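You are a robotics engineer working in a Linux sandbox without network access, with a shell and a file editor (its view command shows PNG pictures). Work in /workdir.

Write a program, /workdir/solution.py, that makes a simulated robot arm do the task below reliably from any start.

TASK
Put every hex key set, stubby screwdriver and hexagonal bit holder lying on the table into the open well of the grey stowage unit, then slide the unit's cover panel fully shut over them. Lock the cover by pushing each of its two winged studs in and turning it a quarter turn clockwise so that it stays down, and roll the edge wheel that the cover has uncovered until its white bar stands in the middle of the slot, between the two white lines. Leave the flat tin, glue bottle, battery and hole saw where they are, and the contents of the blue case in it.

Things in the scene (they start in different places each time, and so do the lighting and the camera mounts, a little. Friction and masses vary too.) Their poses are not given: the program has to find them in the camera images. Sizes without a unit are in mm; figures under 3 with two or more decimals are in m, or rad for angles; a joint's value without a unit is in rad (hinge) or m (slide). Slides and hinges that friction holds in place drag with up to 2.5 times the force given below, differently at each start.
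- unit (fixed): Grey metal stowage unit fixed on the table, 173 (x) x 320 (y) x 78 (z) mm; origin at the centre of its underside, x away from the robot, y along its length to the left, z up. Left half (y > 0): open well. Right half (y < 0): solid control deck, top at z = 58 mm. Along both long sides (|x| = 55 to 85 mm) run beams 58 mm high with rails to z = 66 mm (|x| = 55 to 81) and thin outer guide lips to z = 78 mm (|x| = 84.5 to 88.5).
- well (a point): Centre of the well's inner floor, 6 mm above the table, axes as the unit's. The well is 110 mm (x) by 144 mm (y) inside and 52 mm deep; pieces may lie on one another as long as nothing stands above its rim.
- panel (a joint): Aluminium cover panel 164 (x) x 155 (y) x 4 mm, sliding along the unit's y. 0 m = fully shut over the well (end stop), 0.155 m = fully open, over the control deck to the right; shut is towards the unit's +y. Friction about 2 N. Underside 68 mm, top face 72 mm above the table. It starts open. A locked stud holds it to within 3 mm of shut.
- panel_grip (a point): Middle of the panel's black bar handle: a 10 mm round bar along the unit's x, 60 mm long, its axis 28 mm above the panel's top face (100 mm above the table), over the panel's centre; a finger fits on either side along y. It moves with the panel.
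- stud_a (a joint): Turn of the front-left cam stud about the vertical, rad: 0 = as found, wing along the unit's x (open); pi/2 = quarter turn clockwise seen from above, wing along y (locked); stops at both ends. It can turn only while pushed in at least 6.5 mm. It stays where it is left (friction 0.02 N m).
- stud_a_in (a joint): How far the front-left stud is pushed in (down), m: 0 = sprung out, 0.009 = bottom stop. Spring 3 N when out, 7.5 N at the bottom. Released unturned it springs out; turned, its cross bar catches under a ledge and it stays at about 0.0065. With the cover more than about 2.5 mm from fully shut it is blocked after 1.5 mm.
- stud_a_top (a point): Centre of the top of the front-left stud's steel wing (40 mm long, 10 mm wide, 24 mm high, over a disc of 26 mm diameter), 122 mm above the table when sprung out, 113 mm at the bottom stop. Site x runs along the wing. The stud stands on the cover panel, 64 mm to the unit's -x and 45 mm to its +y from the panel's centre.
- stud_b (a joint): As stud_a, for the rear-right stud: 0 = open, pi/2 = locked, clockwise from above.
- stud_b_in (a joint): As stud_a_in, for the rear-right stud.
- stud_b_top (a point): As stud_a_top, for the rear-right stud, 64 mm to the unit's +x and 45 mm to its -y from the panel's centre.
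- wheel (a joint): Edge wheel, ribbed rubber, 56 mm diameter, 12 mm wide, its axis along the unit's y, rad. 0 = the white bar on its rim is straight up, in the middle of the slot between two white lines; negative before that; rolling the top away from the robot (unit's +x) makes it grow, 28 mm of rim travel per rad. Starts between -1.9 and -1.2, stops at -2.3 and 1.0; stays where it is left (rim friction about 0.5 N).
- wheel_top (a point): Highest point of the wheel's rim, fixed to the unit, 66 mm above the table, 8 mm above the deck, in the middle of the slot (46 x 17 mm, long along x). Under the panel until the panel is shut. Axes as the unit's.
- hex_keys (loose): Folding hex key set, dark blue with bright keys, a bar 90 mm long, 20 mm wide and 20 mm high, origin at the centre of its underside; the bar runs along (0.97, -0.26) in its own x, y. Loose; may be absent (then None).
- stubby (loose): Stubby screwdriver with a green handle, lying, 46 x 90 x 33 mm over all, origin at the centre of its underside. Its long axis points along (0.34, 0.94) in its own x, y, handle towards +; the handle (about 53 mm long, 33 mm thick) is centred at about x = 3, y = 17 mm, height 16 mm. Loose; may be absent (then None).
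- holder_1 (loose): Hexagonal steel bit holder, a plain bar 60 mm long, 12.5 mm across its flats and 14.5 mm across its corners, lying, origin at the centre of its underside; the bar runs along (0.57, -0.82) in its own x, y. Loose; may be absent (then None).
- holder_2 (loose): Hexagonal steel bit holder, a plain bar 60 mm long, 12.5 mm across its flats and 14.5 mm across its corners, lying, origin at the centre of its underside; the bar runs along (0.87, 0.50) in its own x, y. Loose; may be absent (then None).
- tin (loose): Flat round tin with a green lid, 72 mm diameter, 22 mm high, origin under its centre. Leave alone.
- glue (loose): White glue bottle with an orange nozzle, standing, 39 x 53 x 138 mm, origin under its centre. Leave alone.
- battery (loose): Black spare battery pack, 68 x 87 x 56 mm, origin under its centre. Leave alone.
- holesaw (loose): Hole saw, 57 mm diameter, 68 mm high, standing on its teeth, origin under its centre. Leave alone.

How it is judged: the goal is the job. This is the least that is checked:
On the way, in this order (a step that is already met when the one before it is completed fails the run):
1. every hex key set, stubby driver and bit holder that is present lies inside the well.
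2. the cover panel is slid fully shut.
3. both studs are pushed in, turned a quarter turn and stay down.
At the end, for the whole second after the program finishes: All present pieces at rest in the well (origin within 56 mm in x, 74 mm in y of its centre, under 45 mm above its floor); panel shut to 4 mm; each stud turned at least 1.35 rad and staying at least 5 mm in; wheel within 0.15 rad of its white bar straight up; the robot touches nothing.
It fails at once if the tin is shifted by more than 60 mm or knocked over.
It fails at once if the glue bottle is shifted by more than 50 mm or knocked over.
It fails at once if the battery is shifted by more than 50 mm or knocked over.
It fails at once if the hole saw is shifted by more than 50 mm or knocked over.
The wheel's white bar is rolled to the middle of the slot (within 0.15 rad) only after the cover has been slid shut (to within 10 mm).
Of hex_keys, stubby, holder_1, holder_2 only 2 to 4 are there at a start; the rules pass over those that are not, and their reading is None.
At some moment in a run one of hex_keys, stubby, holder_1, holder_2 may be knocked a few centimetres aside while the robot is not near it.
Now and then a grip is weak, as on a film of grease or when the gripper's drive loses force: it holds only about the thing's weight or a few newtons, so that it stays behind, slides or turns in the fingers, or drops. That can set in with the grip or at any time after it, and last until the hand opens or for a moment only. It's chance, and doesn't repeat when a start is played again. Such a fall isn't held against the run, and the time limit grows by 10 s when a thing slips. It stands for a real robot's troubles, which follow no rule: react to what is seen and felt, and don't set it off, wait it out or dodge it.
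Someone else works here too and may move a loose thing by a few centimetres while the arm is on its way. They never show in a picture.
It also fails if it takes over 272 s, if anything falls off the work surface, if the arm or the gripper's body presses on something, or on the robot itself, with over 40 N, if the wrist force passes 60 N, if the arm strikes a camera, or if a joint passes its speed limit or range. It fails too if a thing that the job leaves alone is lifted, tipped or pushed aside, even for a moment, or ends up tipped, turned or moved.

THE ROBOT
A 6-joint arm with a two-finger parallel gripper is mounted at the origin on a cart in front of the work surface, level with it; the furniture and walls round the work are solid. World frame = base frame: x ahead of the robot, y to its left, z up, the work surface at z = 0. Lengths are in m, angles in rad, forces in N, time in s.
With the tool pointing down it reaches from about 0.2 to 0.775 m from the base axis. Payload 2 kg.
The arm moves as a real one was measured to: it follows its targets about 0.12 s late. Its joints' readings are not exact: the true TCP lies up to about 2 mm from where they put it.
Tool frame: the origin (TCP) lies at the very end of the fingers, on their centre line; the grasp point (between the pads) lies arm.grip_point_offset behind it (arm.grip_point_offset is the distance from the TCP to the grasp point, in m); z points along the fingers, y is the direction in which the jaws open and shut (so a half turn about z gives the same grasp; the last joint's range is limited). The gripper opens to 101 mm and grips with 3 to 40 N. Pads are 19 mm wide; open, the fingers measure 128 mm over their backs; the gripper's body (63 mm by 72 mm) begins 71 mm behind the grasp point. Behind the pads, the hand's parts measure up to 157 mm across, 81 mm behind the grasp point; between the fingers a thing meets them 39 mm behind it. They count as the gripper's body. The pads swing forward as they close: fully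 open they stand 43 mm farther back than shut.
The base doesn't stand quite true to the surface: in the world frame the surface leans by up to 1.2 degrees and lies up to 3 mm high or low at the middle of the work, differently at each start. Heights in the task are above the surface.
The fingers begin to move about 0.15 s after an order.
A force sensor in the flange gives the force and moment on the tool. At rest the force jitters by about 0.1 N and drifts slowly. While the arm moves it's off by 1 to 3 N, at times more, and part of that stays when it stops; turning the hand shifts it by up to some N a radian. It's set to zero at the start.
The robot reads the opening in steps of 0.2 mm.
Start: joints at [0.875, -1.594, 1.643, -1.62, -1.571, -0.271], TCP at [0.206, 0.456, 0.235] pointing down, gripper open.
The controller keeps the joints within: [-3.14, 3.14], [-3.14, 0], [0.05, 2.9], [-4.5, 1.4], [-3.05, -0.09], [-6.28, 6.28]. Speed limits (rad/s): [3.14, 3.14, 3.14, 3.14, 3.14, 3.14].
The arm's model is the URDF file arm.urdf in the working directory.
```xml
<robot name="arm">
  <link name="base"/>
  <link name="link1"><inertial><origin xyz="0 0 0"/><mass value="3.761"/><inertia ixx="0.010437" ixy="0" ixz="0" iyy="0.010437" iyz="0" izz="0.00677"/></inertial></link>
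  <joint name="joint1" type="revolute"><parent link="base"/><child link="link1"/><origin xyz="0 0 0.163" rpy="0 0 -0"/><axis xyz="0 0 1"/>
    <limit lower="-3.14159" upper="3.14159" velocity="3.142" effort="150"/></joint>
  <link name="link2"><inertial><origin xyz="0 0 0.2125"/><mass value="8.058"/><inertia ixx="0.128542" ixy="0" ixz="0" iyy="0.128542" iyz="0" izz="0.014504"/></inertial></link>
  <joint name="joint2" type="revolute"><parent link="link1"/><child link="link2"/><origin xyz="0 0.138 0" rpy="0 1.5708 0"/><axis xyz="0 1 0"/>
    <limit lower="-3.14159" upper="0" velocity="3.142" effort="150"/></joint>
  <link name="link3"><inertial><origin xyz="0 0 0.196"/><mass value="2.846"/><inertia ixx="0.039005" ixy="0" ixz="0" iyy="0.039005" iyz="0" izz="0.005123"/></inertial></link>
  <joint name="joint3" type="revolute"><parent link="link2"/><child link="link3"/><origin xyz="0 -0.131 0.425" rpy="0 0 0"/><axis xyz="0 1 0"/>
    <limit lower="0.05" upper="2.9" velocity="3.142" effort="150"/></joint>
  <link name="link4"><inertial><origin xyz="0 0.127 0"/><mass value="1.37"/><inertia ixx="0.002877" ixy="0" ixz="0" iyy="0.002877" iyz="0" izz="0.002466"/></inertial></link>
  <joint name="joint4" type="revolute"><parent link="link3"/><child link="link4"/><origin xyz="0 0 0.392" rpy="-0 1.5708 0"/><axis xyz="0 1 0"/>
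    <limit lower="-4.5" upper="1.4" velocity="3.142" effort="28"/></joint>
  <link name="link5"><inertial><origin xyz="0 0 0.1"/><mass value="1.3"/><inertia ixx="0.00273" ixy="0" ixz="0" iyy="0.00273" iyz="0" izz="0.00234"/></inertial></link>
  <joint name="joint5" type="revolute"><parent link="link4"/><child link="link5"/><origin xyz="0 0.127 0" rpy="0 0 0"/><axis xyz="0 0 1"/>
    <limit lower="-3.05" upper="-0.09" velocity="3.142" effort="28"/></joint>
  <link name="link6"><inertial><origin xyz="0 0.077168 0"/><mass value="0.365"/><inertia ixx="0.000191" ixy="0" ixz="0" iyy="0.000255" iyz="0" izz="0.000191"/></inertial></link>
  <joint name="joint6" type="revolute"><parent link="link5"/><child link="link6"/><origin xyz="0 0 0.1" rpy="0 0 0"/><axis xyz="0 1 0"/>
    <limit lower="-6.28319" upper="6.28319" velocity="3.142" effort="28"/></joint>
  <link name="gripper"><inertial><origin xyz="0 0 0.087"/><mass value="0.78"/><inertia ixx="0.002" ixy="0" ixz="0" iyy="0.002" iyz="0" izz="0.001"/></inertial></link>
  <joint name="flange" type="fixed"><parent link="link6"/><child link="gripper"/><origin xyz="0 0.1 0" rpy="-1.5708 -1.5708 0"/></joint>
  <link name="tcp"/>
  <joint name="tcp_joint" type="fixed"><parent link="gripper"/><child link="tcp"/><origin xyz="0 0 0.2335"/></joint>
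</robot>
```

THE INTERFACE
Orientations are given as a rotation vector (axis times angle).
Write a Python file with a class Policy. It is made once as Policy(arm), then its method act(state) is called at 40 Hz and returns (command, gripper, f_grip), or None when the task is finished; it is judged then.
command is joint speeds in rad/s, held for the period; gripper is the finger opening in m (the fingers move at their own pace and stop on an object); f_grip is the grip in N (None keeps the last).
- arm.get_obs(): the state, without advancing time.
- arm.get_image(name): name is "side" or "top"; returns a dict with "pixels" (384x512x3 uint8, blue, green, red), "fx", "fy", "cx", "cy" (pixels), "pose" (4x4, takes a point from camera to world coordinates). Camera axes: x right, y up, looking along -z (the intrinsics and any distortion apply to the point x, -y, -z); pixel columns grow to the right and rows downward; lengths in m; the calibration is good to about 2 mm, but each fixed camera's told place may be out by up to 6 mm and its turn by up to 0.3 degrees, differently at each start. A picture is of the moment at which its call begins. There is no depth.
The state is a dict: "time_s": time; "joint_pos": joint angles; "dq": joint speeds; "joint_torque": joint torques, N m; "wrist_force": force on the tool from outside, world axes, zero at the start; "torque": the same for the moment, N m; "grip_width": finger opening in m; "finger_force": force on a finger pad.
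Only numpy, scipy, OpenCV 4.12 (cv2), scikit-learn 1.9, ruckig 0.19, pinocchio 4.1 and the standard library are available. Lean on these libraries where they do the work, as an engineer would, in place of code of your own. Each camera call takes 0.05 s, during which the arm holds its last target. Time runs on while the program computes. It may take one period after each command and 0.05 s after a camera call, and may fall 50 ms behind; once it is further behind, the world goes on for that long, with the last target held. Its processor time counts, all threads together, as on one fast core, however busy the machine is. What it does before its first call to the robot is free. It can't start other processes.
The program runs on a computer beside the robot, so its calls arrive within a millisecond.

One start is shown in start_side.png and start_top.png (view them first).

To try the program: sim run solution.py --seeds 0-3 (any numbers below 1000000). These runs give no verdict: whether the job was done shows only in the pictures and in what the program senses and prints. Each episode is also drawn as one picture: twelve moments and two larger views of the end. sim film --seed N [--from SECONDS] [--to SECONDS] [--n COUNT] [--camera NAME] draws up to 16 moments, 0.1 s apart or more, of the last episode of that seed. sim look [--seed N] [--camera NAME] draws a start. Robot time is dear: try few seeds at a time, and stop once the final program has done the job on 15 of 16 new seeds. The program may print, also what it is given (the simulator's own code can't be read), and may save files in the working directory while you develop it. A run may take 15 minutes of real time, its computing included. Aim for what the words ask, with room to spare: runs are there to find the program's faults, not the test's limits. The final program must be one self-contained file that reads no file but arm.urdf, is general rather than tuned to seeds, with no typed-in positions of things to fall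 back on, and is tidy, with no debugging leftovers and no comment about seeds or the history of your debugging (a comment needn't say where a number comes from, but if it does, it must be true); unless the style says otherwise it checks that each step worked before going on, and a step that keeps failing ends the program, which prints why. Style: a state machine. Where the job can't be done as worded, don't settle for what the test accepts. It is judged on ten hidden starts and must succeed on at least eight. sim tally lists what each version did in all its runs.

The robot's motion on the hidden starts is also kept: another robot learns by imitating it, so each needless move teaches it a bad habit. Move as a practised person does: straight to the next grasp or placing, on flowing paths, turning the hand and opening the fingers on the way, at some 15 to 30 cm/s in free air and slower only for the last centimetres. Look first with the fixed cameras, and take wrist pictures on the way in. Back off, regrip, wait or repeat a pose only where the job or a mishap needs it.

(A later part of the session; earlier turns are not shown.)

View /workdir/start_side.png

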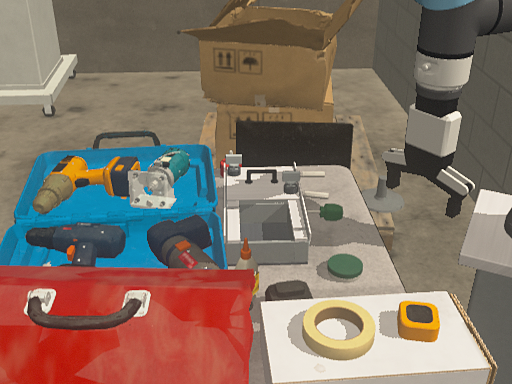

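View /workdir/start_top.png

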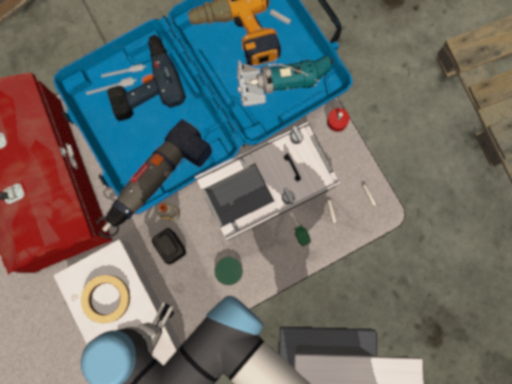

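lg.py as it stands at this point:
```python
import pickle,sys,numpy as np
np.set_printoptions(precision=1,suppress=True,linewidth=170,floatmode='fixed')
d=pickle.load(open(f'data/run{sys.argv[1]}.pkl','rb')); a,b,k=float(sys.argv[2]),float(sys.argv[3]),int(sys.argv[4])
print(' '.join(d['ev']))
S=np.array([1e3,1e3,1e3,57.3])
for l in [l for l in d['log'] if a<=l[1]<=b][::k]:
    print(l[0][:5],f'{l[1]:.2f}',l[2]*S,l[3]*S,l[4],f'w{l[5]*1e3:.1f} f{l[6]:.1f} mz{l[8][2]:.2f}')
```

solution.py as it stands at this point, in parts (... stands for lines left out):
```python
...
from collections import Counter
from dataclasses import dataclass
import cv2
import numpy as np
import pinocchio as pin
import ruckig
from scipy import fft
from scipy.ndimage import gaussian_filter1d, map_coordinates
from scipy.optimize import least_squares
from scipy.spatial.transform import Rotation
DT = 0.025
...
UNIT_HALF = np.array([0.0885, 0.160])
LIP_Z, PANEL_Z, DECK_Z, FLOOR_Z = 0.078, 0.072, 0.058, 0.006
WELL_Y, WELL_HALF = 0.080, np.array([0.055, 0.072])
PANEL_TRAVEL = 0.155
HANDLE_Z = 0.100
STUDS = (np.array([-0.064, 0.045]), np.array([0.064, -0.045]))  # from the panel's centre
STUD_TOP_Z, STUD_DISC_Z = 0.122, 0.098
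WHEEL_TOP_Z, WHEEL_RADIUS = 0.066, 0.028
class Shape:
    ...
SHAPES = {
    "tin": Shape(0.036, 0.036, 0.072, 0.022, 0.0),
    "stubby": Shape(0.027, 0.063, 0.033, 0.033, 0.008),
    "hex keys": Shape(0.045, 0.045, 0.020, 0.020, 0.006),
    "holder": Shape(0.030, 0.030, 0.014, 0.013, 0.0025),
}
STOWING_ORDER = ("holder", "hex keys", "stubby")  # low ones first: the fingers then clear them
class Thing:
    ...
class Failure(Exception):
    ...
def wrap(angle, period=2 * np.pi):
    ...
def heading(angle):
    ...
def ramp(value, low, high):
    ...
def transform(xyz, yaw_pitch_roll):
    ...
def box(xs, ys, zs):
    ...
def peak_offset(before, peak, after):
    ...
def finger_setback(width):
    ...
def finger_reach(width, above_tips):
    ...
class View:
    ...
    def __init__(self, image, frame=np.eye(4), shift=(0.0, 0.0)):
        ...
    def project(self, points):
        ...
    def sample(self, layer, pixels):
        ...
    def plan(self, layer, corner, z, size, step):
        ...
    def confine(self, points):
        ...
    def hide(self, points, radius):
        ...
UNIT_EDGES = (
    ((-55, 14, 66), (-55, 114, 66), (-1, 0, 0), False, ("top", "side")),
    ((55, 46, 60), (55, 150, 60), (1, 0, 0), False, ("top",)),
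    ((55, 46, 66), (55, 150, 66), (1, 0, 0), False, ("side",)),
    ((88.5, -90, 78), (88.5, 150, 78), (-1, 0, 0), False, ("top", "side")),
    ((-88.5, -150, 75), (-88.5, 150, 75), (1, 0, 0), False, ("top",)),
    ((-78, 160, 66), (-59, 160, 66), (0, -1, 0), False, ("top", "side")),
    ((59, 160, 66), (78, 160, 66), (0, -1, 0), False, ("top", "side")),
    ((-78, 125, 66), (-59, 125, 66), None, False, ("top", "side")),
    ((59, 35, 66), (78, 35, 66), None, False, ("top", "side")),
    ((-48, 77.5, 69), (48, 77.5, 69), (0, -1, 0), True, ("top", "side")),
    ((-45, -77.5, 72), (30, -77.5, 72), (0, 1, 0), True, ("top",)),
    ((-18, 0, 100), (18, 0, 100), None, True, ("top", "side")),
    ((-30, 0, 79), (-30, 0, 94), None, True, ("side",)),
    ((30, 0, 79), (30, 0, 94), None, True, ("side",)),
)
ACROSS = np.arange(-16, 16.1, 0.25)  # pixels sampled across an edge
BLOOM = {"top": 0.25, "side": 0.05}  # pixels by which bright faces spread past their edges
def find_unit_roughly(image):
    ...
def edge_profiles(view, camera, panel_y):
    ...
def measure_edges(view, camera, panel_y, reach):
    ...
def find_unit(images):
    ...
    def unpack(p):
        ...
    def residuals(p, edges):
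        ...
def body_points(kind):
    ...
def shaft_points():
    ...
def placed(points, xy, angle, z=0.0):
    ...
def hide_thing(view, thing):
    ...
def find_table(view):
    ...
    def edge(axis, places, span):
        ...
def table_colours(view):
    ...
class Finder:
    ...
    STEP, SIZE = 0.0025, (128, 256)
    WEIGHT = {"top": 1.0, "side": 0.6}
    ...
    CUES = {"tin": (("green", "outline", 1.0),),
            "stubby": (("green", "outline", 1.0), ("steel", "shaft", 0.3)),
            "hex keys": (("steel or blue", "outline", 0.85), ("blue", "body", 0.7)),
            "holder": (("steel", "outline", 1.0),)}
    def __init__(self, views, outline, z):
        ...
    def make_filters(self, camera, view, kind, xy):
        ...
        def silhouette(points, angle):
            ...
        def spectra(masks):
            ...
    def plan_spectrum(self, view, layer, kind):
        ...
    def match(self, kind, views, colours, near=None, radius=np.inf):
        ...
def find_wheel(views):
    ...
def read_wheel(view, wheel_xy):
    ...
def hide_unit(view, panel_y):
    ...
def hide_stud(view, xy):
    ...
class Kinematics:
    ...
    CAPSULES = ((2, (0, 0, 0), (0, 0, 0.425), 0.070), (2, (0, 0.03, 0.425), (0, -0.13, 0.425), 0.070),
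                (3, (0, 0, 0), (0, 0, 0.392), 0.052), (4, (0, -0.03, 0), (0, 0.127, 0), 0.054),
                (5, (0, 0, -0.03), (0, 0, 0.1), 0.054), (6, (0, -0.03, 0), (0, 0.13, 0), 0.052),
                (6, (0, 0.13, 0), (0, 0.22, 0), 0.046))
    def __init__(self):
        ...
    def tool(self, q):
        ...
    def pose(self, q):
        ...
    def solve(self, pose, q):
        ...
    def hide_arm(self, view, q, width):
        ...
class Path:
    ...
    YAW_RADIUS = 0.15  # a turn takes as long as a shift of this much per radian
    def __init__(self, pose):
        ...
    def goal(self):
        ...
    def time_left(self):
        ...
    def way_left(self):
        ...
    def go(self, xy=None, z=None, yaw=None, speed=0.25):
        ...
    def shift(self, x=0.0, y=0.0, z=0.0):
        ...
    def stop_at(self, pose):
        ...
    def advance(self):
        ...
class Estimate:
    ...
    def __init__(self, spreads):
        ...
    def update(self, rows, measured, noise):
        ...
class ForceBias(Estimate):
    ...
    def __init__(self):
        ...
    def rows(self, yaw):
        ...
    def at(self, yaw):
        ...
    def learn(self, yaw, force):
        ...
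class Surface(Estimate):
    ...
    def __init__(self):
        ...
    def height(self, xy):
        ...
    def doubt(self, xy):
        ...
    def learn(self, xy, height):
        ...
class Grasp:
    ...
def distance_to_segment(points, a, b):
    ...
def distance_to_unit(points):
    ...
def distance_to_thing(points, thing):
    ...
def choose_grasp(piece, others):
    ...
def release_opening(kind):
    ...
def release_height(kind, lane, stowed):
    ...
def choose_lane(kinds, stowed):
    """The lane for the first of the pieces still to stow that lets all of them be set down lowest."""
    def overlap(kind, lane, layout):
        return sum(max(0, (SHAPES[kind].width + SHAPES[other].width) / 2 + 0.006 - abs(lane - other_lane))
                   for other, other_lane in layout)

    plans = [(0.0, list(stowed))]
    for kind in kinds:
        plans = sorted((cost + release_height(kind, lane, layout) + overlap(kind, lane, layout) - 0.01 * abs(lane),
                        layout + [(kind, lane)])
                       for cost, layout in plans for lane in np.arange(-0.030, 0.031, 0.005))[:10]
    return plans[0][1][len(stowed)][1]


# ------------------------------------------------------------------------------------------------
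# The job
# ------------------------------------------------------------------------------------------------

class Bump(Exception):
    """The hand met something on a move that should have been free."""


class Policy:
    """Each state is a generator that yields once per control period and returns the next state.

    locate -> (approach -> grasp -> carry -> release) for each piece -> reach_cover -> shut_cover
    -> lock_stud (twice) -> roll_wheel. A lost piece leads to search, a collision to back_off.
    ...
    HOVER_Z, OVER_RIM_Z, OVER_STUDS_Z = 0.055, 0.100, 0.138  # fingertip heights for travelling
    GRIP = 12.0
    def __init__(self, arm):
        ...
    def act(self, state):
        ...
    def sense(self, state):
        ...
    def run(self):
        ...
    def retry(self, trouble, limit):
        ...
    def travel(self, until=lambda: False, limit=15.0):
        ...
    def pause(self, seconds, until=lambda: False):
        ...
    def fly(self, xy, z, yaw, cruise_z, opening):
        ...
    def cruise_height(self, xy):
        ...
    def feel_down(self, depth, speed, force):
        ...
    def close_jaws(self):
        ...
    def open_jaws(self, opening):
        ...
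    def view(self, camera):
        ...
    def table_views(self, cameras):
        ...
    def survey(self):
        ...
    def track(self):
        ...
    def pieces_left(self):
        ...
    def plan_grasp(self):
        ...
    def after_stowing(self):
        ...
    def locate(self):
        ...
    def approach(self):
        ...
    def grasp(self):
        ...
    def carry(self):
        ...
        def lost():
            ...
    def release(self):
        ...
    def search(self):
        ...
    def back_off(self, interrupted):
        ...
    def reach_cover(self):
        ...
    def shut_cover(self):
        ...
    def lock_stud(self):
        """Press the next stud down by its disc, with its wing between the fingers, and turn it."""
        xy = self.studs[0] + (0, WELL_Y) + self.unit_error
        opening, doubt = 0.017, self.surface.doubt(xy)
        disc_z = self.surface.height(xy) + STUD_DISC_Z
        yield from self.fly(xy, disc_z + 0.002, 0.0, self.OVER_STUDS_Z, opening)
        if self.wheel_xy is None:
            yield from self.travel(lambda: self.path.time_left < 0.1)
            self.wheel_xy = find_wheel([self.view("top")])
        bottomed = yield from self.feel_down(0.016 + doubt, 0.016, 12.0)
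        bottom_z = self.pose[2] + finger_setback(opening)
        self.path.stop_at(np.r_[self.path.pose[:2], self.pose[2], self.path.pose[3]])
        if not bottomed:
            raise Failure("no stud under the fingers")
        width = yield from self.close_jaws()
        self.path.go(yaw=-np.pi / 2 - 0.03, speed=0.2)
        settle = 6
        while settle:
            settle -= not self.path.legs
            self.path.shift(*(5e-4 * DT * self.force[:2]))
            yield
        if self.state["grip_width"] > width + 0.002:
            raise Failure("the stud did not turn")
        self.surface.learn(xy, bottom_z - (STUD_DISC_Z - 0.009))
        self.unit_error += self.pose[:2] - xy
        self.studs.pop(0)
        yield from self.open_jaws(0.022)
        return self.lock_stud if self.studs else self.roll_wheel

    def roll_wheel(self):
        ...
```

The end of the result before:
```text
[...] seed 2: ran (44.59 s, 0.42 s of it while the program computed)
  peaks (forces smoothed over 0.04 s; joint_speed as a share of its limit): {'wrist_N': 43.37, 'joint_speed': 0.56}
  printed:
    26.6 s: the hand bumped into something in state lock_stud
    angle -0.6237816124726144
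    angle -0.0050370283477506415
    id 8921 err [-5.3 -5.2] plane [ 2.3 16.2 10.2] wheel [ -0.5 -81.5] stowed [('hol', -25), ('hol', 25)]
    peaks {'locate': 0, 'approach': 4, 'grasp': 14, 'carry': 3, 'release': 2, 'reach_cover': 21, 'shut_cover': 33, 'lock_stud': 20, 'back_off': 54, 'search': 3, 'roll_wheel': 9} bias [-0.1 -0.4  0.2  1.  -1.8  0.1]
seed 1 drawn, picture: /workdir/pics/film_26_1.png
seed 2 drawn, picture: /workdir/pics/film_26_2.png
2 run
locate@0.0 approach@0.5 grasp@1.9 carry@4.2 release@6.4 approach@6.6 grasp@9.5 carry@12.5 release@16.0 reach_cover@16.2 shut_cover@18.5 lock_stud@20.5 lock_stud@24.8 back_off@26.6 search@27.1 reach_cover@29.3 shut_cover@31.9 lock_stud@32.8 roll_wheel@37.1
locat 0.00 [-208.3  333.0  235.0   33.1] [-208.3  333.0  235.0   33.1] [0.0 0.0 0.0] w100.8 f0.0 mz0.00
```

```bash
cd /workdir; python3 lg.py 2 17.9 20.6 4;python3 lg.py 2 21.8 27 5|tail -n +2; python3 lg.py 2 9.5 12.6 8|tail -n +2; python3 lg.py 1 14.8 17.4 4; python3 lg.py 1 37.5 47 8|tail -n +2
cat > w.py <<'E'
from solution import *
import sys,pickle
rows=[]
for sd in sys.argv[1:]:
    d=pickle.load(open(f'data/run{sd}.pkl','rb')); r=[]
    for n,tag,st,im in d['ims']:
        if tag=='roll_wheel' and n=='side':
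            v=View(im,d['unit'],d['shifts'][n]); u=v.project(np.r_[d['wheel'],.064]); a,b=u.round().astype(int)
            c=cv2.resize(v.pixels[b-14:b+12,a-20:a+20],None,fx=12,fy=12,interpolation=cv2.INTER_NEAREST)
            cv2.line(c,(int((u[0]-a+20.5)*12),250),(int((u[0]-a+20.5)*12),312),(0,0,255))
            cv2.putText(c,f"{sd} {read_wheel(v,d['wheel'])}"[:12],(5,20),0,.7,(0,255,255),2); r.append(c)
    if r: rows.append(np.hstack((r+[r[0]*0]*4)[:4]))
cv2.imwrite('t.png',np.vstack(rows))
E
python3 w.py 1 2
```

View /workdir/t.png

```text
locate@0.0 approach@0.5 grasp@1.9 carry@4.2 release@6.4 approach@6.6 grasp@9.5 carry@12.5 release@16.0 reach_cover@16.2 shut_cover@18.5 lock_stud@20.5 lock_stud@24.8 back_off@26.6 search@27.1 reach_cover@29.3 shut_cover@31.9 lock_stud@32.8 roll_wheel@37.1
reach 17.92 [ -0.0 -70.0  93.9  -0.0] [  0.2 -68.3 111.3  -0.0] [-0.6 -1.4  0.6] w42.0 f0.0 mz-0.01
reach 18.02 [ -0.0 -70.0  86.2  -0.0] [  0.0 -69.7  98.3  -0.0] [-1.4 -1.1  0.6] w42.0 f0.0 mz-0.01
reach 18.12 [ -0.0 -70.0  85.1  -0.0] [ -0.2 -69.9  89.0  -0.0] [ 0.9 -0.1 -0.8] w42.0 f0.0 mz-0.01
reach 18.22 [ -0.0 -70.0  85.1  -0.0] [ -0.1 -69.9  85.7  -0.0] [ 0.6 -0.1 -0.0] w37.0 f0.0 mz-0.02
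reach 18.32 [ -0.0 -70.0  85.1  -0.0] [ -0.0 -69.9  85.1  -0.0] [ 0.7 -0.2  0.0] w24.2 f0.0 mz-0.01
reach 18.42 [ -0.0 -70.0  85.1  -0.0] [ -0.0 -70.0  85.1  -0.0] [-0.4 -4.5  2.1] w11.6 f3.0 mz-0.00
shut_ 18.52 [ -0.0 -69.8  85.1  -0.0] [  0.0 -70.2  85.3  -0.0] [-1.0 -0.8  2.9] w9.2 f13.5 mz-0.02
shut_ 18.62 [ -0.0 -66.1  85.2  -0.0] [  0.0 -70.1  85.3  -0.0] [-0.8 -2.8  1.9] w9.2 f13.4 mz-0.02
shut_ 18.72 [ -0.0 -54.5  85.3  -0.0] [  0.0 -67.7  85.4  -0.0] [ 0.5 -4.9  0.9] w9.2 f13.3 mz-0.01
shut_ 18.82 [ -0.0 -38.9  85.5  -0.0] [  0.0 -58.7  85.4  -0.1] [ 0.5 -5.0  1.0] w9.2 f13.3 mz-0.00
shut_ 18.92 [ -0.0 -23.0  85.7  -0.0] [ -0.1 -44.6  85.5  -0.0] [-1.3 -4.7 -0.0] w9.2 f13.2 mz-0.01
shut_ 19.02 [-0.0 -7.1 85.9 -0.0] [ -0.1 -29.0  85.7  -0.0] [-1.5 -4.6 -0.9] w9.2 f13.3 mz-0.01
shut_ 19.12 [-0.1  8.8 86.0 -0.0] [ -0.1 -13.1  85.9  -0.0] [-1.8 -5.7  1.6] w9.2 f13.3 mz-0.01
shut_ 19.22 [-0.1 24.7 86.2 -0.0] [-0.1  2.8 86.1 -0.0] [-2.4 -5.0  0.9] w9.2 f13.3 mz-0.01
shut_ 19.32 [-0.2 40.6 86.4 -0.0] [-0.2 18.7 86.2 -0.0] [-1.8 -4.9  0.6] w9.2 f13.3 mz-0.01
shut_ 19.42 [-0.2 55.8 86.6 -0.0] [-0.2 34.6 86.4 -0.0] [-2.1 -4.6 -0.8] w9.2 f13.3 mz-0.01
shut_ 19.52 [-0.3 65.5 86.7 -0.0] [-0.3 49.9 86.5 -0.0] [-2.2 -4.6  0.1] w9.2 f13.2 mz-0.02
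shut_ 19.62 [-0.3 69.7 86.7 -0.0] [-0.3 61.5 86.7 -0.0] [-2.3 -3.6 -0.2] w9.2 f13.2 mz-0.02
shut_ 19.72 [-0.3 71.7 86.7 -0.0] [-0.4 67.5 86.7  0.0] [-1.6 -4.3  0.4] w9.2 f13.2 mz-0.02
shut_ 19.82 [-0.3 73.7 86.7 -0.0] [-0.4 70.4 86.7 -0.0] [-1.0 -4.0  0.5] w9.2 f13.3 mz-0.02
shut_ 19.92 [-0.4 75.7 86.7 -0.0] [-0.4 72.5 86.7 -0.0] [-1.3 -3.4  0.2] w9.2 f13.3 mz-0.01
shut_ 20.02 [-0.4 77.7 86.7 -0.0] [-0.4 74.5 86.8 -0.0] [-1.3 -3.8  0.6] w9.2 f13.3 mz-0.01
shut_ 20.12 [-0.4 79.7 86.7 -0.0] [-0.4 76.5 86.8 -0.0] [-0.8 -3.8  0.8] w9.2 f13.3 mz-0.02
shut_ 20.22 [-0.4 81.7 86.7 -0.0] [-0.4 78.4 86.8 -0.0] [-1.0 -8.8 -0.2] w9.2 f13.2 mz-0.01
shut_ 20.32 [-0.4 79.1 86.7 -0.0] [-0.4 78.7 86.8 -0.1] [ -0.5 -15.9  -1.2] w9.2 f13.3 mz0.01
shut_ 20.42 [-0.4 79.1 86.7 -0.0] [-0.4 78.2 86.8 -0.1] [-1.0 -7.5  0.1] w9.2 f13.3 mz-0.01
lock_ 20.52 [-0.4 79.1 86.7 -0.0] [-0.4 79.0 86.7 -0.0] [-0.1 -0.5 -0.3] w20.4 f0.0 mz-0.02
lock_ 21.84 [-64.0 123.6 100.5   0.0] [-64.2 123.6 103.4   0.0] [ 0.2 -1.3 -1.0] w17.0 f0.0 mz-0.02
lock_ 21.97 [-64.0 123.6  98.5   0.0] [-64.0 123.6 100.7   0.0] [-0.5 -0.6  0.4] w17.0 f0.0 mz-0.02
lock_ 22.09 [-64.0 123.6  96.5   0.0] [-63.9 123.6  98.9   0.0] [-0.2 -0.7  3.0] w17.0 f1.6 mz-0.02
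lock_ 22.22 [-64.0 123.6  94.5   0.0] [-63.8 123.6  97.0   0.0] [0.0 0.1 4.9] w17.0 f2.1 mz-0.00
lock_ 22.34 [-64.0 123.6  92.5   0.0] [-63.8 123.6  95.0   0.0] [-0.1  0.0  5.3] w17.0 f2.6 mz-0.02
lock_ 22.47 [-64.0 123.6  90.5   0.0] [-63.7 123.7  93.1   0.0] [-0.8  0.2  5.5] w17.0 f3.1 mz-0.04
lock_ 22.59 [-64.0 123.6  88.5   0.0] [-63.7 123.7  91.2   0.0] [-1.1  0.1  6.7] w17.0 f3.5 mz-0.03
lock_ 22.72 [-64.0 123.6  92.1   0.0] [-63.6 123.7  91.2   0.0] [-1.8  0.4  6.8] w17.0 f3.5 mz-0.02
lock_ 22.84 [-64.0 123.6  92.1   0.0] [-63.5 123.3  92.4  -0.0] [-0.6 -4.4  6.3] w9.4 f16.9 mz-0.03
lock_ 22.97 [-64.0 123.5  92.1  -0.4] [-63.5 123.2  92.7  -0.0] [-0.0 -2.6  6.5] w9.4 f17.2 mz-0.03
lock_ 23.09 [-64.0 123.3  92.1  -4.5] [-63.5 123.1  92.7  -0.7] [ 0.1 -2.6  6.5] w9.4 f17.1 mz0.05
lock_ 23.22 [-64.0 123.1  92.1 -12.9] [-63.5 122.8  92.7  -4.8] [ 0.7 -4.5  6.6] w9.4 f17.1 mz0.08
lock_ 23.34 [-64.0 122.7  92.1 -22.3] [-63.6 122.2  92.7 -12.6] [-0.6 -7.2  7.0] w9.4 f17.1 mz0.09
lock_ 23.47 [-64.1 122.2  92.1 -31.8] [-63.7 121.5  92.6 -21.8] [-2.3 -9.2  7.0] w9.4 f17.0 mz0.10
lock_ 23.59 [-64.3 121.6  92.1 -41.2] [-64.0 120.7  92.5 -31.1] [ -2.6 -11.2   7.8] w9.4 f16.9 mz0.11
lock_ 23.72 [-64.6 120.9  92.1 -50.6] [-64.4 120.0  92.4 -40.6] [ -5.8 -11.2   7.8] w9.4 f16.7 mz0.12
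lock_ 23.84 [-65.0 120.2  92.1 -60.0] [-65.0 119.3  92.3 -50.0] [ -8.0 -11.8   7.8] w9.4 f16.6 mz0.13
lock_ 23.97 [-65.6 119.5  92.1 -69.4] [-65.6 118.7  92.1 -59.4] [-11.3 -10.7   6.4] w9.4 f16.5 mz0.14
lock_ 24.09 [-66.3 118.9  92.1 -78.8] [-66.4 118.1  92.1 -68.8] [-11.0  -8.8   8.4] w9.4 f16.6 mz0.14
lock_ 24.22 [-67.0 118.3  92.1 -87.2] [-67.2 117.7  92.0 -78.1] [-12.5  -7.6  10.9] w9.4 f16.8 mz0.13
lock_ 24.34 [-67.9 117.9  92.1 -91.3] [-68.1 117.4  92.0 -86.3] [-14.3  -5.8  10.6] w9.4 f16.8 mz0.13
lock_ 24.47 [-68.6 117.6  92.1 -91.7] [-68.7 117.3  92.1 -90.5] [-10.3  -4.5   8.9] w9.4 f16.9 mz0.14
lock_ 24.59 [-69.1 117.4  92.1 -91.7] [-69.1 117.2  92.2 -91.6] [-6.3 -3.1  7.9] w9.4 f18.5 mz0.33
lock_ 24.72 [-69.1 117.4  92.1 -91.7] [-69.2 117.1  92.3 -91.7] [-4.8 -2.2  7.7] w9.4 f19.0 mz0.36
lock_ 24.84 [-69.1 117.4  92.1 -91.7] [-69.2 117.3  92.4 -91.7] [-3.8  1.0  7.3] w17.6 f3.1 mz-0.00
lock_ 24.97 [-69.1 117.4  95.9 -91.7] [-69.3 117.4  92.5 -91.7] [-3.5  0.9  6.6] w21.8 f3.0 mz0.01
lock_ 25.09 [-69.1 117.4 111.2 -91.7] [-69.3 117.4  96.6 -91.7] [-0.1 -0.2 -0.6] w22.0 f0.0 mz-0.02
lock_ 25.22 [-68.5 117.0 129.2 -91.3] [-69.2 117.4 110.5 -91.7] [0.3 0.5 0.4] w22.0 f0.0 mz-0.02
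lock_ 25.34 [-62.7 112.9 137.5 -87.1] [-68.0 116.7 127.4 -91.0] [-1.9 -0.6 -0.0] w17.6 f0.0 mz-0.01
lock_ 25.47 [-49.7 103.7 138.0 -77.8] [-62.2 112.8 136.3 -86.8] [-1.2  1.0  0.9] w17.0 f0.0 mz-0.03
lock_ 25.59 [-33.3  92.1 138.0 -66.0] [-50.0 104.1 138.0 -78.0] [-0.4  1.0  1.5] w17.0 f0.0 mz-0.03
lock_ 25.72 [-16.7  80.4 138.0 -54.2] [-34.2  92.9 138.1 -66.8] [-1.0 -0.8  2.0] w17.0 f0.0 mz-0.03
lock_ 25.84 [ -0.1  68.8 138.0 -42.3] [-17.8  81.3 138.1 -55.0] [-0.6  0.5 -0.4] w17.0 f0.0 mz-0.04
lock_ 25.97 [ 16.4  57.1 138.0 -30.4] [ -1.2  69.6 138.1 -43.1] [-0.8 -0.8 -0.7] w17.0 f0.0 mz-0.03
lock_ 26.09 [ 33.0  45.4 138.0 -18.6] [ 15.3  57.9 138.1 -31.3] [-0.9 -0.6  1.3] w17.0 f0.0 mz-0.03
lock_ 26.22 [ 48.1  34.8 136.9  -7.8] [ 31.9  46.3 138.1 -19.4] [ 0.1  1.1 -0.5] w17.0 f0.0 mz-0.03
lock_ 26.34 [ 56.8  28.6 126.7  -1.5] [ 46.7  35.8 136.4  -8.9] [ 0.8 -0.2 -0.0] w17.0 f0.0 mz-0.02
lock_ 26.47 [ 58.9  27.1 111.3  -0.0] [ 55.8  29.3 126.9  -2.5] [ 0.5 -0.7  0.5] w17.0 f0.0 mz-0.02
back_ 26.59 [ 58.3  27.8 113.0  -0.4] [ 58.3  27.8 113.0  -0.4] [-6.8  4.2 21.6] w17.2 f13.1 mz0.02
back_ 26.72 [ 58.3  27.8 116.7  -0.4] [ 58.7  27.4 113.5  -0.3] [-8.1 -0.9 12.6] w17.2 f6.4 mz0.02
back_ 26.84 [ 58.3  27.8 129.4  -0.4] [ 58.1  27.5 117.5  -0.4] [-3.7 -2.1  3.7] w17.0 f2.4 mz-0.01
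back_ 26.97 [ 58.3  27.8 140.8  -0.4] [ 58.2  27.7 128.7  -0.4] [-0.6 -0.3 -1.5] w17.0 f0.0 mz-0.02
grasp 9.52 [-157.9 -268.3   55.7  -10.9] [-157.9 -268.4   68.0  -10.9] [-0.8 -0.4 -0.6] w44.0 f0.0 mz-0.03
grasp 9.72 [-157.9 -268.3   36.4  -10.9] [-157.9 -268.4   51.3  -10.9] [ 0.6 -0.7  1.4] w44.0 f0.0 mz-0.02
grasp 9.92 [-157.9 -268.3   10.5  -10.9] [-157.8 -268.4   26.6  -10.9] [-0.9 -0.2  0.2] w44.0 f0.0 mz-0.02
grasp 10.12 [-157.9 -268.3    5.8  -10.9] [-158.0 -268.2    8.4  -10.9] [ 0.0 -0.5 -0.8] w44.0 f0.0 mz-0.01
grasp 10.32 [-157.9 -268.3    4.0  -10.9] [-157.9 -268.3    5.2  -10.9] [ 0.2  0.0 -0.4] w44.0 f0.0 mz-0.02
grasp 10.52 [-157.9 -268.3    2.2  -10.9] [-157.9 -268.3    3.4  -10.9] [ 0.1  0.2 -0.1] w44.0 f0.0 mz-0.02
grasp 10.72 [-157.9 -268.3    0.4  -10.9] [-157.9 -268.3    1.6  -10.9] [0.7 0.5 0.1] w44.0 f0.0 mz-0.02
grasp 10.92 [-157.9 -268.3   -1.4  -10.9] [-157.9 -268.3   -0.2  -10.9] [-0.2 -0.1  0.5] w44.0 f0.0 mz-0.02
grasp 11.12 [-157.9 -268.3   -3.2  -10.9] [-157.9 -268.3   -2.0  -10.9] [-0.2  0.5  0.4] w44.0 f0.0 mz-0.02
grasp 11.32 [-157.9 -268.3   -5.0  -10.9] [-157.9 -268.3   -3.8  -10.9] [-0.0  0.4  0.7] w44.0 f0.0 mz-0.02
grasp 11.52 [-157.9 -268.3   -6.8  -10.9] [-157.9 -268.3   -5.6  -10.9] [ 0.1 -0.1  0.1] w44.0 f0.0 mz-0.02
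grasp 11.72 [-157.9 -268.3   -8.6  -10.9] [-157.9 -268.3   -7.4  -10.9] [0.3 0.1 0.5] w44.0 f0.0 mz-0.02
grasp 11.92 [-157.9 -268.3   -8.6  -10.9] [-157.9 -268.3   -9.1  -10.9] [-2.5  1.8  8.8] w44.0 f4.0 mz0.07
grasp 12.12 [-157.9 -268.3   -2.5  -10.9] [-158.0 -268.3   -7.3  -10.9] [ 0.3  0.2 -0.9] w44.0 f0.0 mz-0.02
grasp 12.32 [-157.9 -268.3   -1.4  -10.9] [-157.9 -268.4   -1.8  -10.9] [-0.0  0.1 -0.1] w26.2 f0.0 mz-0.02
carry 12.52 [-157.9 -268.3   -1.3  -10.9] [-157.8 -268.4   -1.3  -10.9] [ 0.3 -0.2  1.0] w12.8 f11.6 mz-0.01
locate@0.0 approach@0.6 grasp@2.0 carry@4.0 release@6.3 approach@6.5 grasp@8.6 carry@9.6 release@11.8 approach@12.0 grasp@14.5 carry@16.9 search@17.3 approach@19.1 grasp@21.6 carry@22.6 release@25.4 reach_cover@25.6 shut_cover@27.8 lock_stud@29.8 lock_stud@34.1 roll_wheel@39.1
grasp 14.81 [-171.0 -141.8   25.2    2.4] [-170.8 -141.9   43.5    2.4] [ 0.1 -0.3 -0.1] w63.0 f0.0 mz-0.00
grasp 14.91 [-171.0 -141.8   10.8    2.4] [-170.8 -141.9   30.0    2.4] [-0.2 -0.3  0.9] w63.0 f0.0 mz0.00
grasp 15.01 [-171.0 -141.8    1.4    2.4] [-171.0 -141.8   15.7    2.4] [-0.7 -1.0  0.4] w63.0 f0.0 mz-0.00
grasp 15.11 [-171.0 -141.8   -1.0    2.4] [-171.2 -141.7    4.8    2.4] [-0.8 -0.8 -0.6] w63.0 f0.0 mz-0.01
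grasp 15.21 [-171.0 -141.8   -2.0    2.4] [-171.1 -141.7    0.2    2.4] [-0.5 -0.2 -1.0] w63.0 f0.0 mz-0.00
grasp 15.31 [-171.0 -141.8   -2.9    2.4] [-171.1 -141.7   -1.5    2.4] [ 0.0  0.3 -0.7] w63.0 f0.0 mz0.00
grasp 15.41 [-171.0 -141.8   -3.8    2.4] [-171.0 -141.8   -2.6    2.4] [ 0.1 -0.3 -0.1] w63.0 f0.0 mz-0.00
grasp 15.51 [-171.0 -141.8   -4.7    2.4] [-171.0 -141.8   -3.5    2.4] [0.2 0.1 0.0] w63.0 f0.0 mz-0.01
grasp 15.61 [-171.0 -141.8   -5.6    2.4] [-171.0 -141.8   -4.4    2.4] [-0.1 -0.1 -0.3] w63.0 f0.0 mz-0.01
grasp 15.71 [-171.0 -141.8   -6.5    2.4] [-171.0 -141.8   -5.3    2.4] [-0.6  0.3 -0.4] w63.0 f0.0 mz0.00
grasp 15.81 [-171.0 -141.8   -7.4    2.4] [-171.0 -141.8   -6.2    2.4] [ 0.2  0.2 -0.3] w63.0 f0.0 mz-0.00
grasp 15.91 [-171.0 -141.8   -8.3    2.4] [-171.0 -141.8   -7.1    2.4] [-0.1  0.5 -0.3] w63.0 f0.0 mz0.01
grasp 16.01 [-171.0 -141.8   -9.2    2.4] [-171.0 -141.8   -8.0    2.4] [-0.5 -0.2  0.0] w63.0 f0.0 mz0.00
grasp 16.11 [-171.0 -141.8  -10.1    2.4] [-171.0 -141.8   -8.9    2.4] [-1.0 -0.4  0.0] w63.0 f0.0 mz-0.00
grasp 16.21 [-171.0 -141.8  -11.0    2.4] [-171.0 -141.8   -9.8    2.4] [-0.6 -0.1 -0.2] w63.0 f0.0 mz0.00
grasp 16.31 [-171.0 -141.8   -9.2    2.4] [-171.0 -141.9  -10.2    2.4] [-5.2  2.3 14.7] w63.2 f7.4 mz0.19
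grasp 16.41 [-171.0 -141.8   -4.3    2.4] [-171.0 -141.8   -9.4    2.4] [-0.3 -0.1 -0.3] w63.0 f0.0 mz-0.00
grasp 16.51 [-171.0 -141.8    2.9    2.4] [-171.1 -141.7   -5.8    2.4] [-1.0 -0.1 -1.4] w63.0 f0.0 mz-0.00
grasp 16.61 [-171.0 -141.8    6.4    2.4] [-171.0 -141.8    0.5    2.4] [-0.0 -0.3 -0.5] w63.0 f0.0 mz-0.00
grasp 16.71 [-171.0 -141.8    6.5    2.4] [-170.9 -141.9    5.1    2.4] [-0.2 -0.0 -0.6] w51.6 f0.0 mz-0.00
grasp 16.81 [-171.0 -141.8    6.5    2.4] [-170.9 -141.9    6.4    2.4] [-0.3 -0.4 -0.5] w39.0 f0.1 mz-0.01
carry 16.91 [-171.0 -141.8    6.6    2.4] [-170.9 -141.9    6.7    2.4] [-0.2 -0.4  0.4] w32.2 f11.7 mz-0.00
carry 17.01 [-171.0 -141.8    8.8    2.4] [-170.9 -141.9    6.7    2.4] [-0.1 -0.4 -0.3] w32.2 f11.6 mz0.00
carry 17.11 [-171.0 -141.8   18.6    2.4] [-171.2 -141.7    8.2    2.4] [-0.2  0.1 -1.8] w32.0 f9.4 mz0.00
carry 17.21 [-171.0 -141.8   37.2    2.4] [-171.3 -141.6   15.6    2.4] [-0.1  0.9 -3.0] w32.0 f7.8 mz-0.00
carry 17.31 [-171.0 -141.3   61.4    2.4] [-171.2 -141.6   31.3    2.4] [ 0.2 -0.8 -2.1] w29.6 f5.5 mz-0.01
lock_ 37.51 [ 65.5  32.0  90.8 -12.9] [65.9 31.5 91.6 -4.8] [-0.2 -3.8  7.1] w9.4 f16.6 mz0.04
lock_ 37.71 [ 65.5  31.8  90.8 -28.0] [ 65.9  31.4  91.6 -18.0] [-0.5 -1.1  6.2] w9.4 f16.5 mz0.03
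lock_ 37.91 [ 65.5  31.7  90.8 -43.0] [ 65.9  31.4  91.6 -33.0] [ 0.2 -0.7  7.0] w9.4 f16.2 mz0.01
lock_ 38.11 [ 65.4  31.7  90.8 -58.1] [ 65.9  31.3  91.6 -48.0] [-0.7  0.5  6.1] w9.4 f16.0 mz-0.01
lock_ 38.31 [ 65.5  31.6  90.8 -73.1] [ 66.0  31.3  91.6 -63.1] [ 0.2 -0.5  6.5] w9.4 f16.0 mz-0.03
lock_ 38.51 [ 65.7  31.6  90.8 -87.2] [ 66.0  31.3  91.6 -78.1] [ 1.1 -0.6  6.3] w9.4 f16.0 mz-0.05
lock_ 38.71 [ 65.8  31.6  90.8 -91.7] [ 66.1  31.3  91.6 -89.3] [0.2 0.1 7.0] w9.4 f16.0 mz-0.08
lock_ 38.91 [ 65.8  31.5  90.8 -91.7] [ 66.1  31.3  91.6 -91.6] [ 0.3 -0.4  6.8] w9.4 f18.5 mz0.22
lock_ 39.11 [ 65.8  31.5  90.8 -91.7] [ 66.5  31.3  91.7 -91.7] [6.2 0.2 6.7] w14.4 f3.1 mz-0.13
roll_ 39.31 [ 65.8  31.5  98.9 -91.7] [ 66.3  31.4  92.4 -91.7] [0.6 0.9 0.2] w22.0 f0.2 mz-0.12
roll_ 39.51 [ 64.5  29.7 124.9 -91.7] [ 65.7  31.5 107.7 -91.7] [ 0.3 -0.1  0.0] w22.0 f0.0 mz-0.11
roll_ 39.71 [ 48.5   6.8 133.0 -91.4] [ 60.7  24.1 129.3 -91.6] [0.5 1.7 0.4] w4.2 f0.0 mz-0.13
roll_ 39.91 [ 20.7 -33.2 133.0 -90.8] [ 39.3  -6.7 132.9 -91.1] [ 0.2 -1.8 -1.0] w-0.0 f0.0 mz-0.12
roll_ 40.11 [ -4.9 -69.9 132.9 -90.2] [ 11.6 -46.6 133.1 -90.6] [-1.3  1.1 -1.1] w-0.0 f0.0 mz-0.12
roll_ 40.31 [-13.8 -82.6 118.3 -90.0] [ -8.8 -76.1 130.5 -90.1] [ 0.6 -0.9  1.3] w-0.0 f0.0 mz-0.12
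roll_ 40.51 [-13.9 -82.7  83.9 -90.0] [-13.4 -82.6 106.6 -90.0] [ 0.5  0.1 -0.6] w-0.0 f0.0 mz-0.11
roll_ 40.71 [-13.9 -82.7  69.3 -90.0] [-14.0 -82.7  76.8 -90.0] [-0.4 -0.1 -1.5] w-0.0 f0.0 mz-0.12
roll_ 40.91 [-13.9 -82.7  67.1 -90.0] [-13.9 -82.7  68.6 -90.0] [0.5 0.1 1.0] w-0.0 f0.0 mz-0.11
roll_ 41.11 [-13.9 -82.7  65.1 -90.0] [-13.9 -82.7  66.5 -90.0] [0.1 0.0 0.5] w-0.0 f0.0 mz-0.12
roll_ 41.31 [-11.1 -82.7  65.2 -90.0] [-13.4 -82.7  65.7 -90.0] [-1.6  1.0  7.5] w-0.0 f3.6 mz-0.11
roll_ 41.51 [ -4.2 -82.7  65.3 -90.0] [ -8.3 -82.7  66.0 -90.0] [-0.9  1.7  8.6] w-0.0 f4.1 mz-0.11
roll_ 41.71 [  2.8 -82.7  65.3 -90.0] [ -1.5 -82.7  66.0 -90.0] [-1.2  2.2  8.2] w-0.0 f4.0 mz-0.12
roll_ 41.91 [  9.7 -82.7  65.4 -90.0] [  5.4 -82.7  66.1 -90.0] [-1.1  1.8  7.8] w0.0 f3.6 mz-0.13
roll_ 42.11 [ 14.1 -82.7  65.4 -90.0] [ 12.2 -82.7  66.1 -90.0] [-1.2  1.3  7.5] w0.0 f3.5 mz-0.14
roll_ 42.31 [ 14.1 -82.7  67.6 -90.0] [ 14.4 -82.7  66.0 -90.0] [-0.4  0.5  5.8] w0.0 f2.7 mz-0.13
roll_ 42.51 [ 14.1 -82.7  80.7 -90.0] [ 14.0 -82.7  72.4 -90.0] [ 0.8 -0.5  0.0] w-0.0 f0.0 mz-0.11
roll_ 42.76 [ 14.0 -82.7  81.8 -90.0] [ 14.2 -82.7  81.6 -90.0] [-0.2 -0.4 -0.2] w-0.0 f0.0 mz-0.12
roll_ 42.96 [  3.2 -82.7  81.4 -90.0] [ 11.4 -82.7  81.7 -90.0] [ 0.6 -0.4 -0.2] w-0.0 f0.0 mz-0.12
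roll_ 43.16 [ -2.2 -82.7  70.5 -90.0] [  0.2 -82.8  78.4 -90.0] [-0.5  0.1  0.9] w-0.0 f0.0 mz-0.12
roll_ 43.36 [ -2.2 -82.7  66.3 -90.0] [ -2.2 -82.7  68.6 -90.0] [0.0 0.2 0.5] w-0.0 f0.0 mz-0.12
roll_ 43.56 [ -1.8 -82.7  65.6 -90.0] [ -2.0 -82.7  66.1 -90.0] [-0.8  1.3  7.8] w-0.0 f3.8 mz-0.11
roll_ 43.76 [  2.5 -82.7  65.6 -90.0] [  0.4 -82.7  66.2 -90.0] [-1.3  1.6  6.7] w-0.0 f3.0 mz-0.12
roll_ 43.96 [  2.5 -82.7  66.7 -90.0] [  2.7 -82.7  66.2 -90.0] [-0.8  1.4  6.9] w-0.0 f3.2 mz-0.12
roll_ 44.16 [  2.5 -82.7  80.0 -90.0] [  2.4 -82.7  71.0 -90.0] [ 0.1 -0.5 -0.3] w-0.0 f0.0 mz-0.11
roll_ 44.36 [  2.5 -82.7  82.2 -90.0] [  2.6 -82.8  81.3 -90.0] [ 0.1 -0.1  0.4] w-0.0 f0.0 mz-0.13
roll_ 44.61 [ -5.0 -82.7  74.1 -90.0] [  1.0 -82.8  80.7 -90.0] [0.7 0.0 0.5] w-0.0 f0.0 mz-0.12
roll_ 44.81 [ -8.3 -82.7  67.2 -90.0] [ -7.0 -82.7  70.6 -90.0] [ 1.1 -0.8 -0.2] w-0.0 f0.0 mz-0.12
roll_ 45.01 [ -8.3 -82.7  65.2 -90.0] [ -8.3 -82.7  66.6 -90.0] [ 0.3 -0.3 -0.0] w-0.0 f0.0 mz-0.12
roll_ 45.21 [ -4.7 -82.7  65.6 -90.0] [ -7.5 -82.7  66.1 -90.0] [-1.3  1.4  6.5] w-0.0 f3.0 mz-0.12
roll_ 45.41 [  2.3 -82.7  65.5 -90.0] [ -2.0 -82.7  66.1 -90.0] [-0.8  1.4  7.0] w-0.0 f3.3 mz-0.11
roll_ 45.61 [  8.5 -82.7  65.5 -90.0] [  5.0 -82.7  66.1 -90.0] [-0.9  0.5  6.8] w0.0 f3.1 mz-0.13
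roll_ 45.81 [  8.6 -82.7  66.0 -90.0] [  8.7 -82.7  66.0 -90.0] [-1.5  0.8  6.8] w0.0 f3.3 mz-0.13
roll_ 46.01 [  8.6 -82.7  78.4 -90.0] [  8.5 -82.6  69.4 -90.0] [-0.2 -0.7 -1.0] w-0.0 f0.0 mz-0.13
roll_ 46.21 [  8.6 -82.7  82.2 -90.0] [  8.8 -82.8  80.7 -90.0] [-0.2 -0.3  0.1] w-0.0 f0.0 mz-0.12
roll_ 46.46 [  8.6 -82.7  89.5 -90.0] [  8.5 -82.7  82.9 -90.0] [ 0.1  0.5 -0.6] w-0.0 f0.0 mz-0.12
roll_ 46.66 [  8.6 -82.7 105.1 -90.0] [  8.6 -82.7  95.7 -90.0] [-0.2  0.8 -0.3] w-0.0 f0.0 mz-0.12
```

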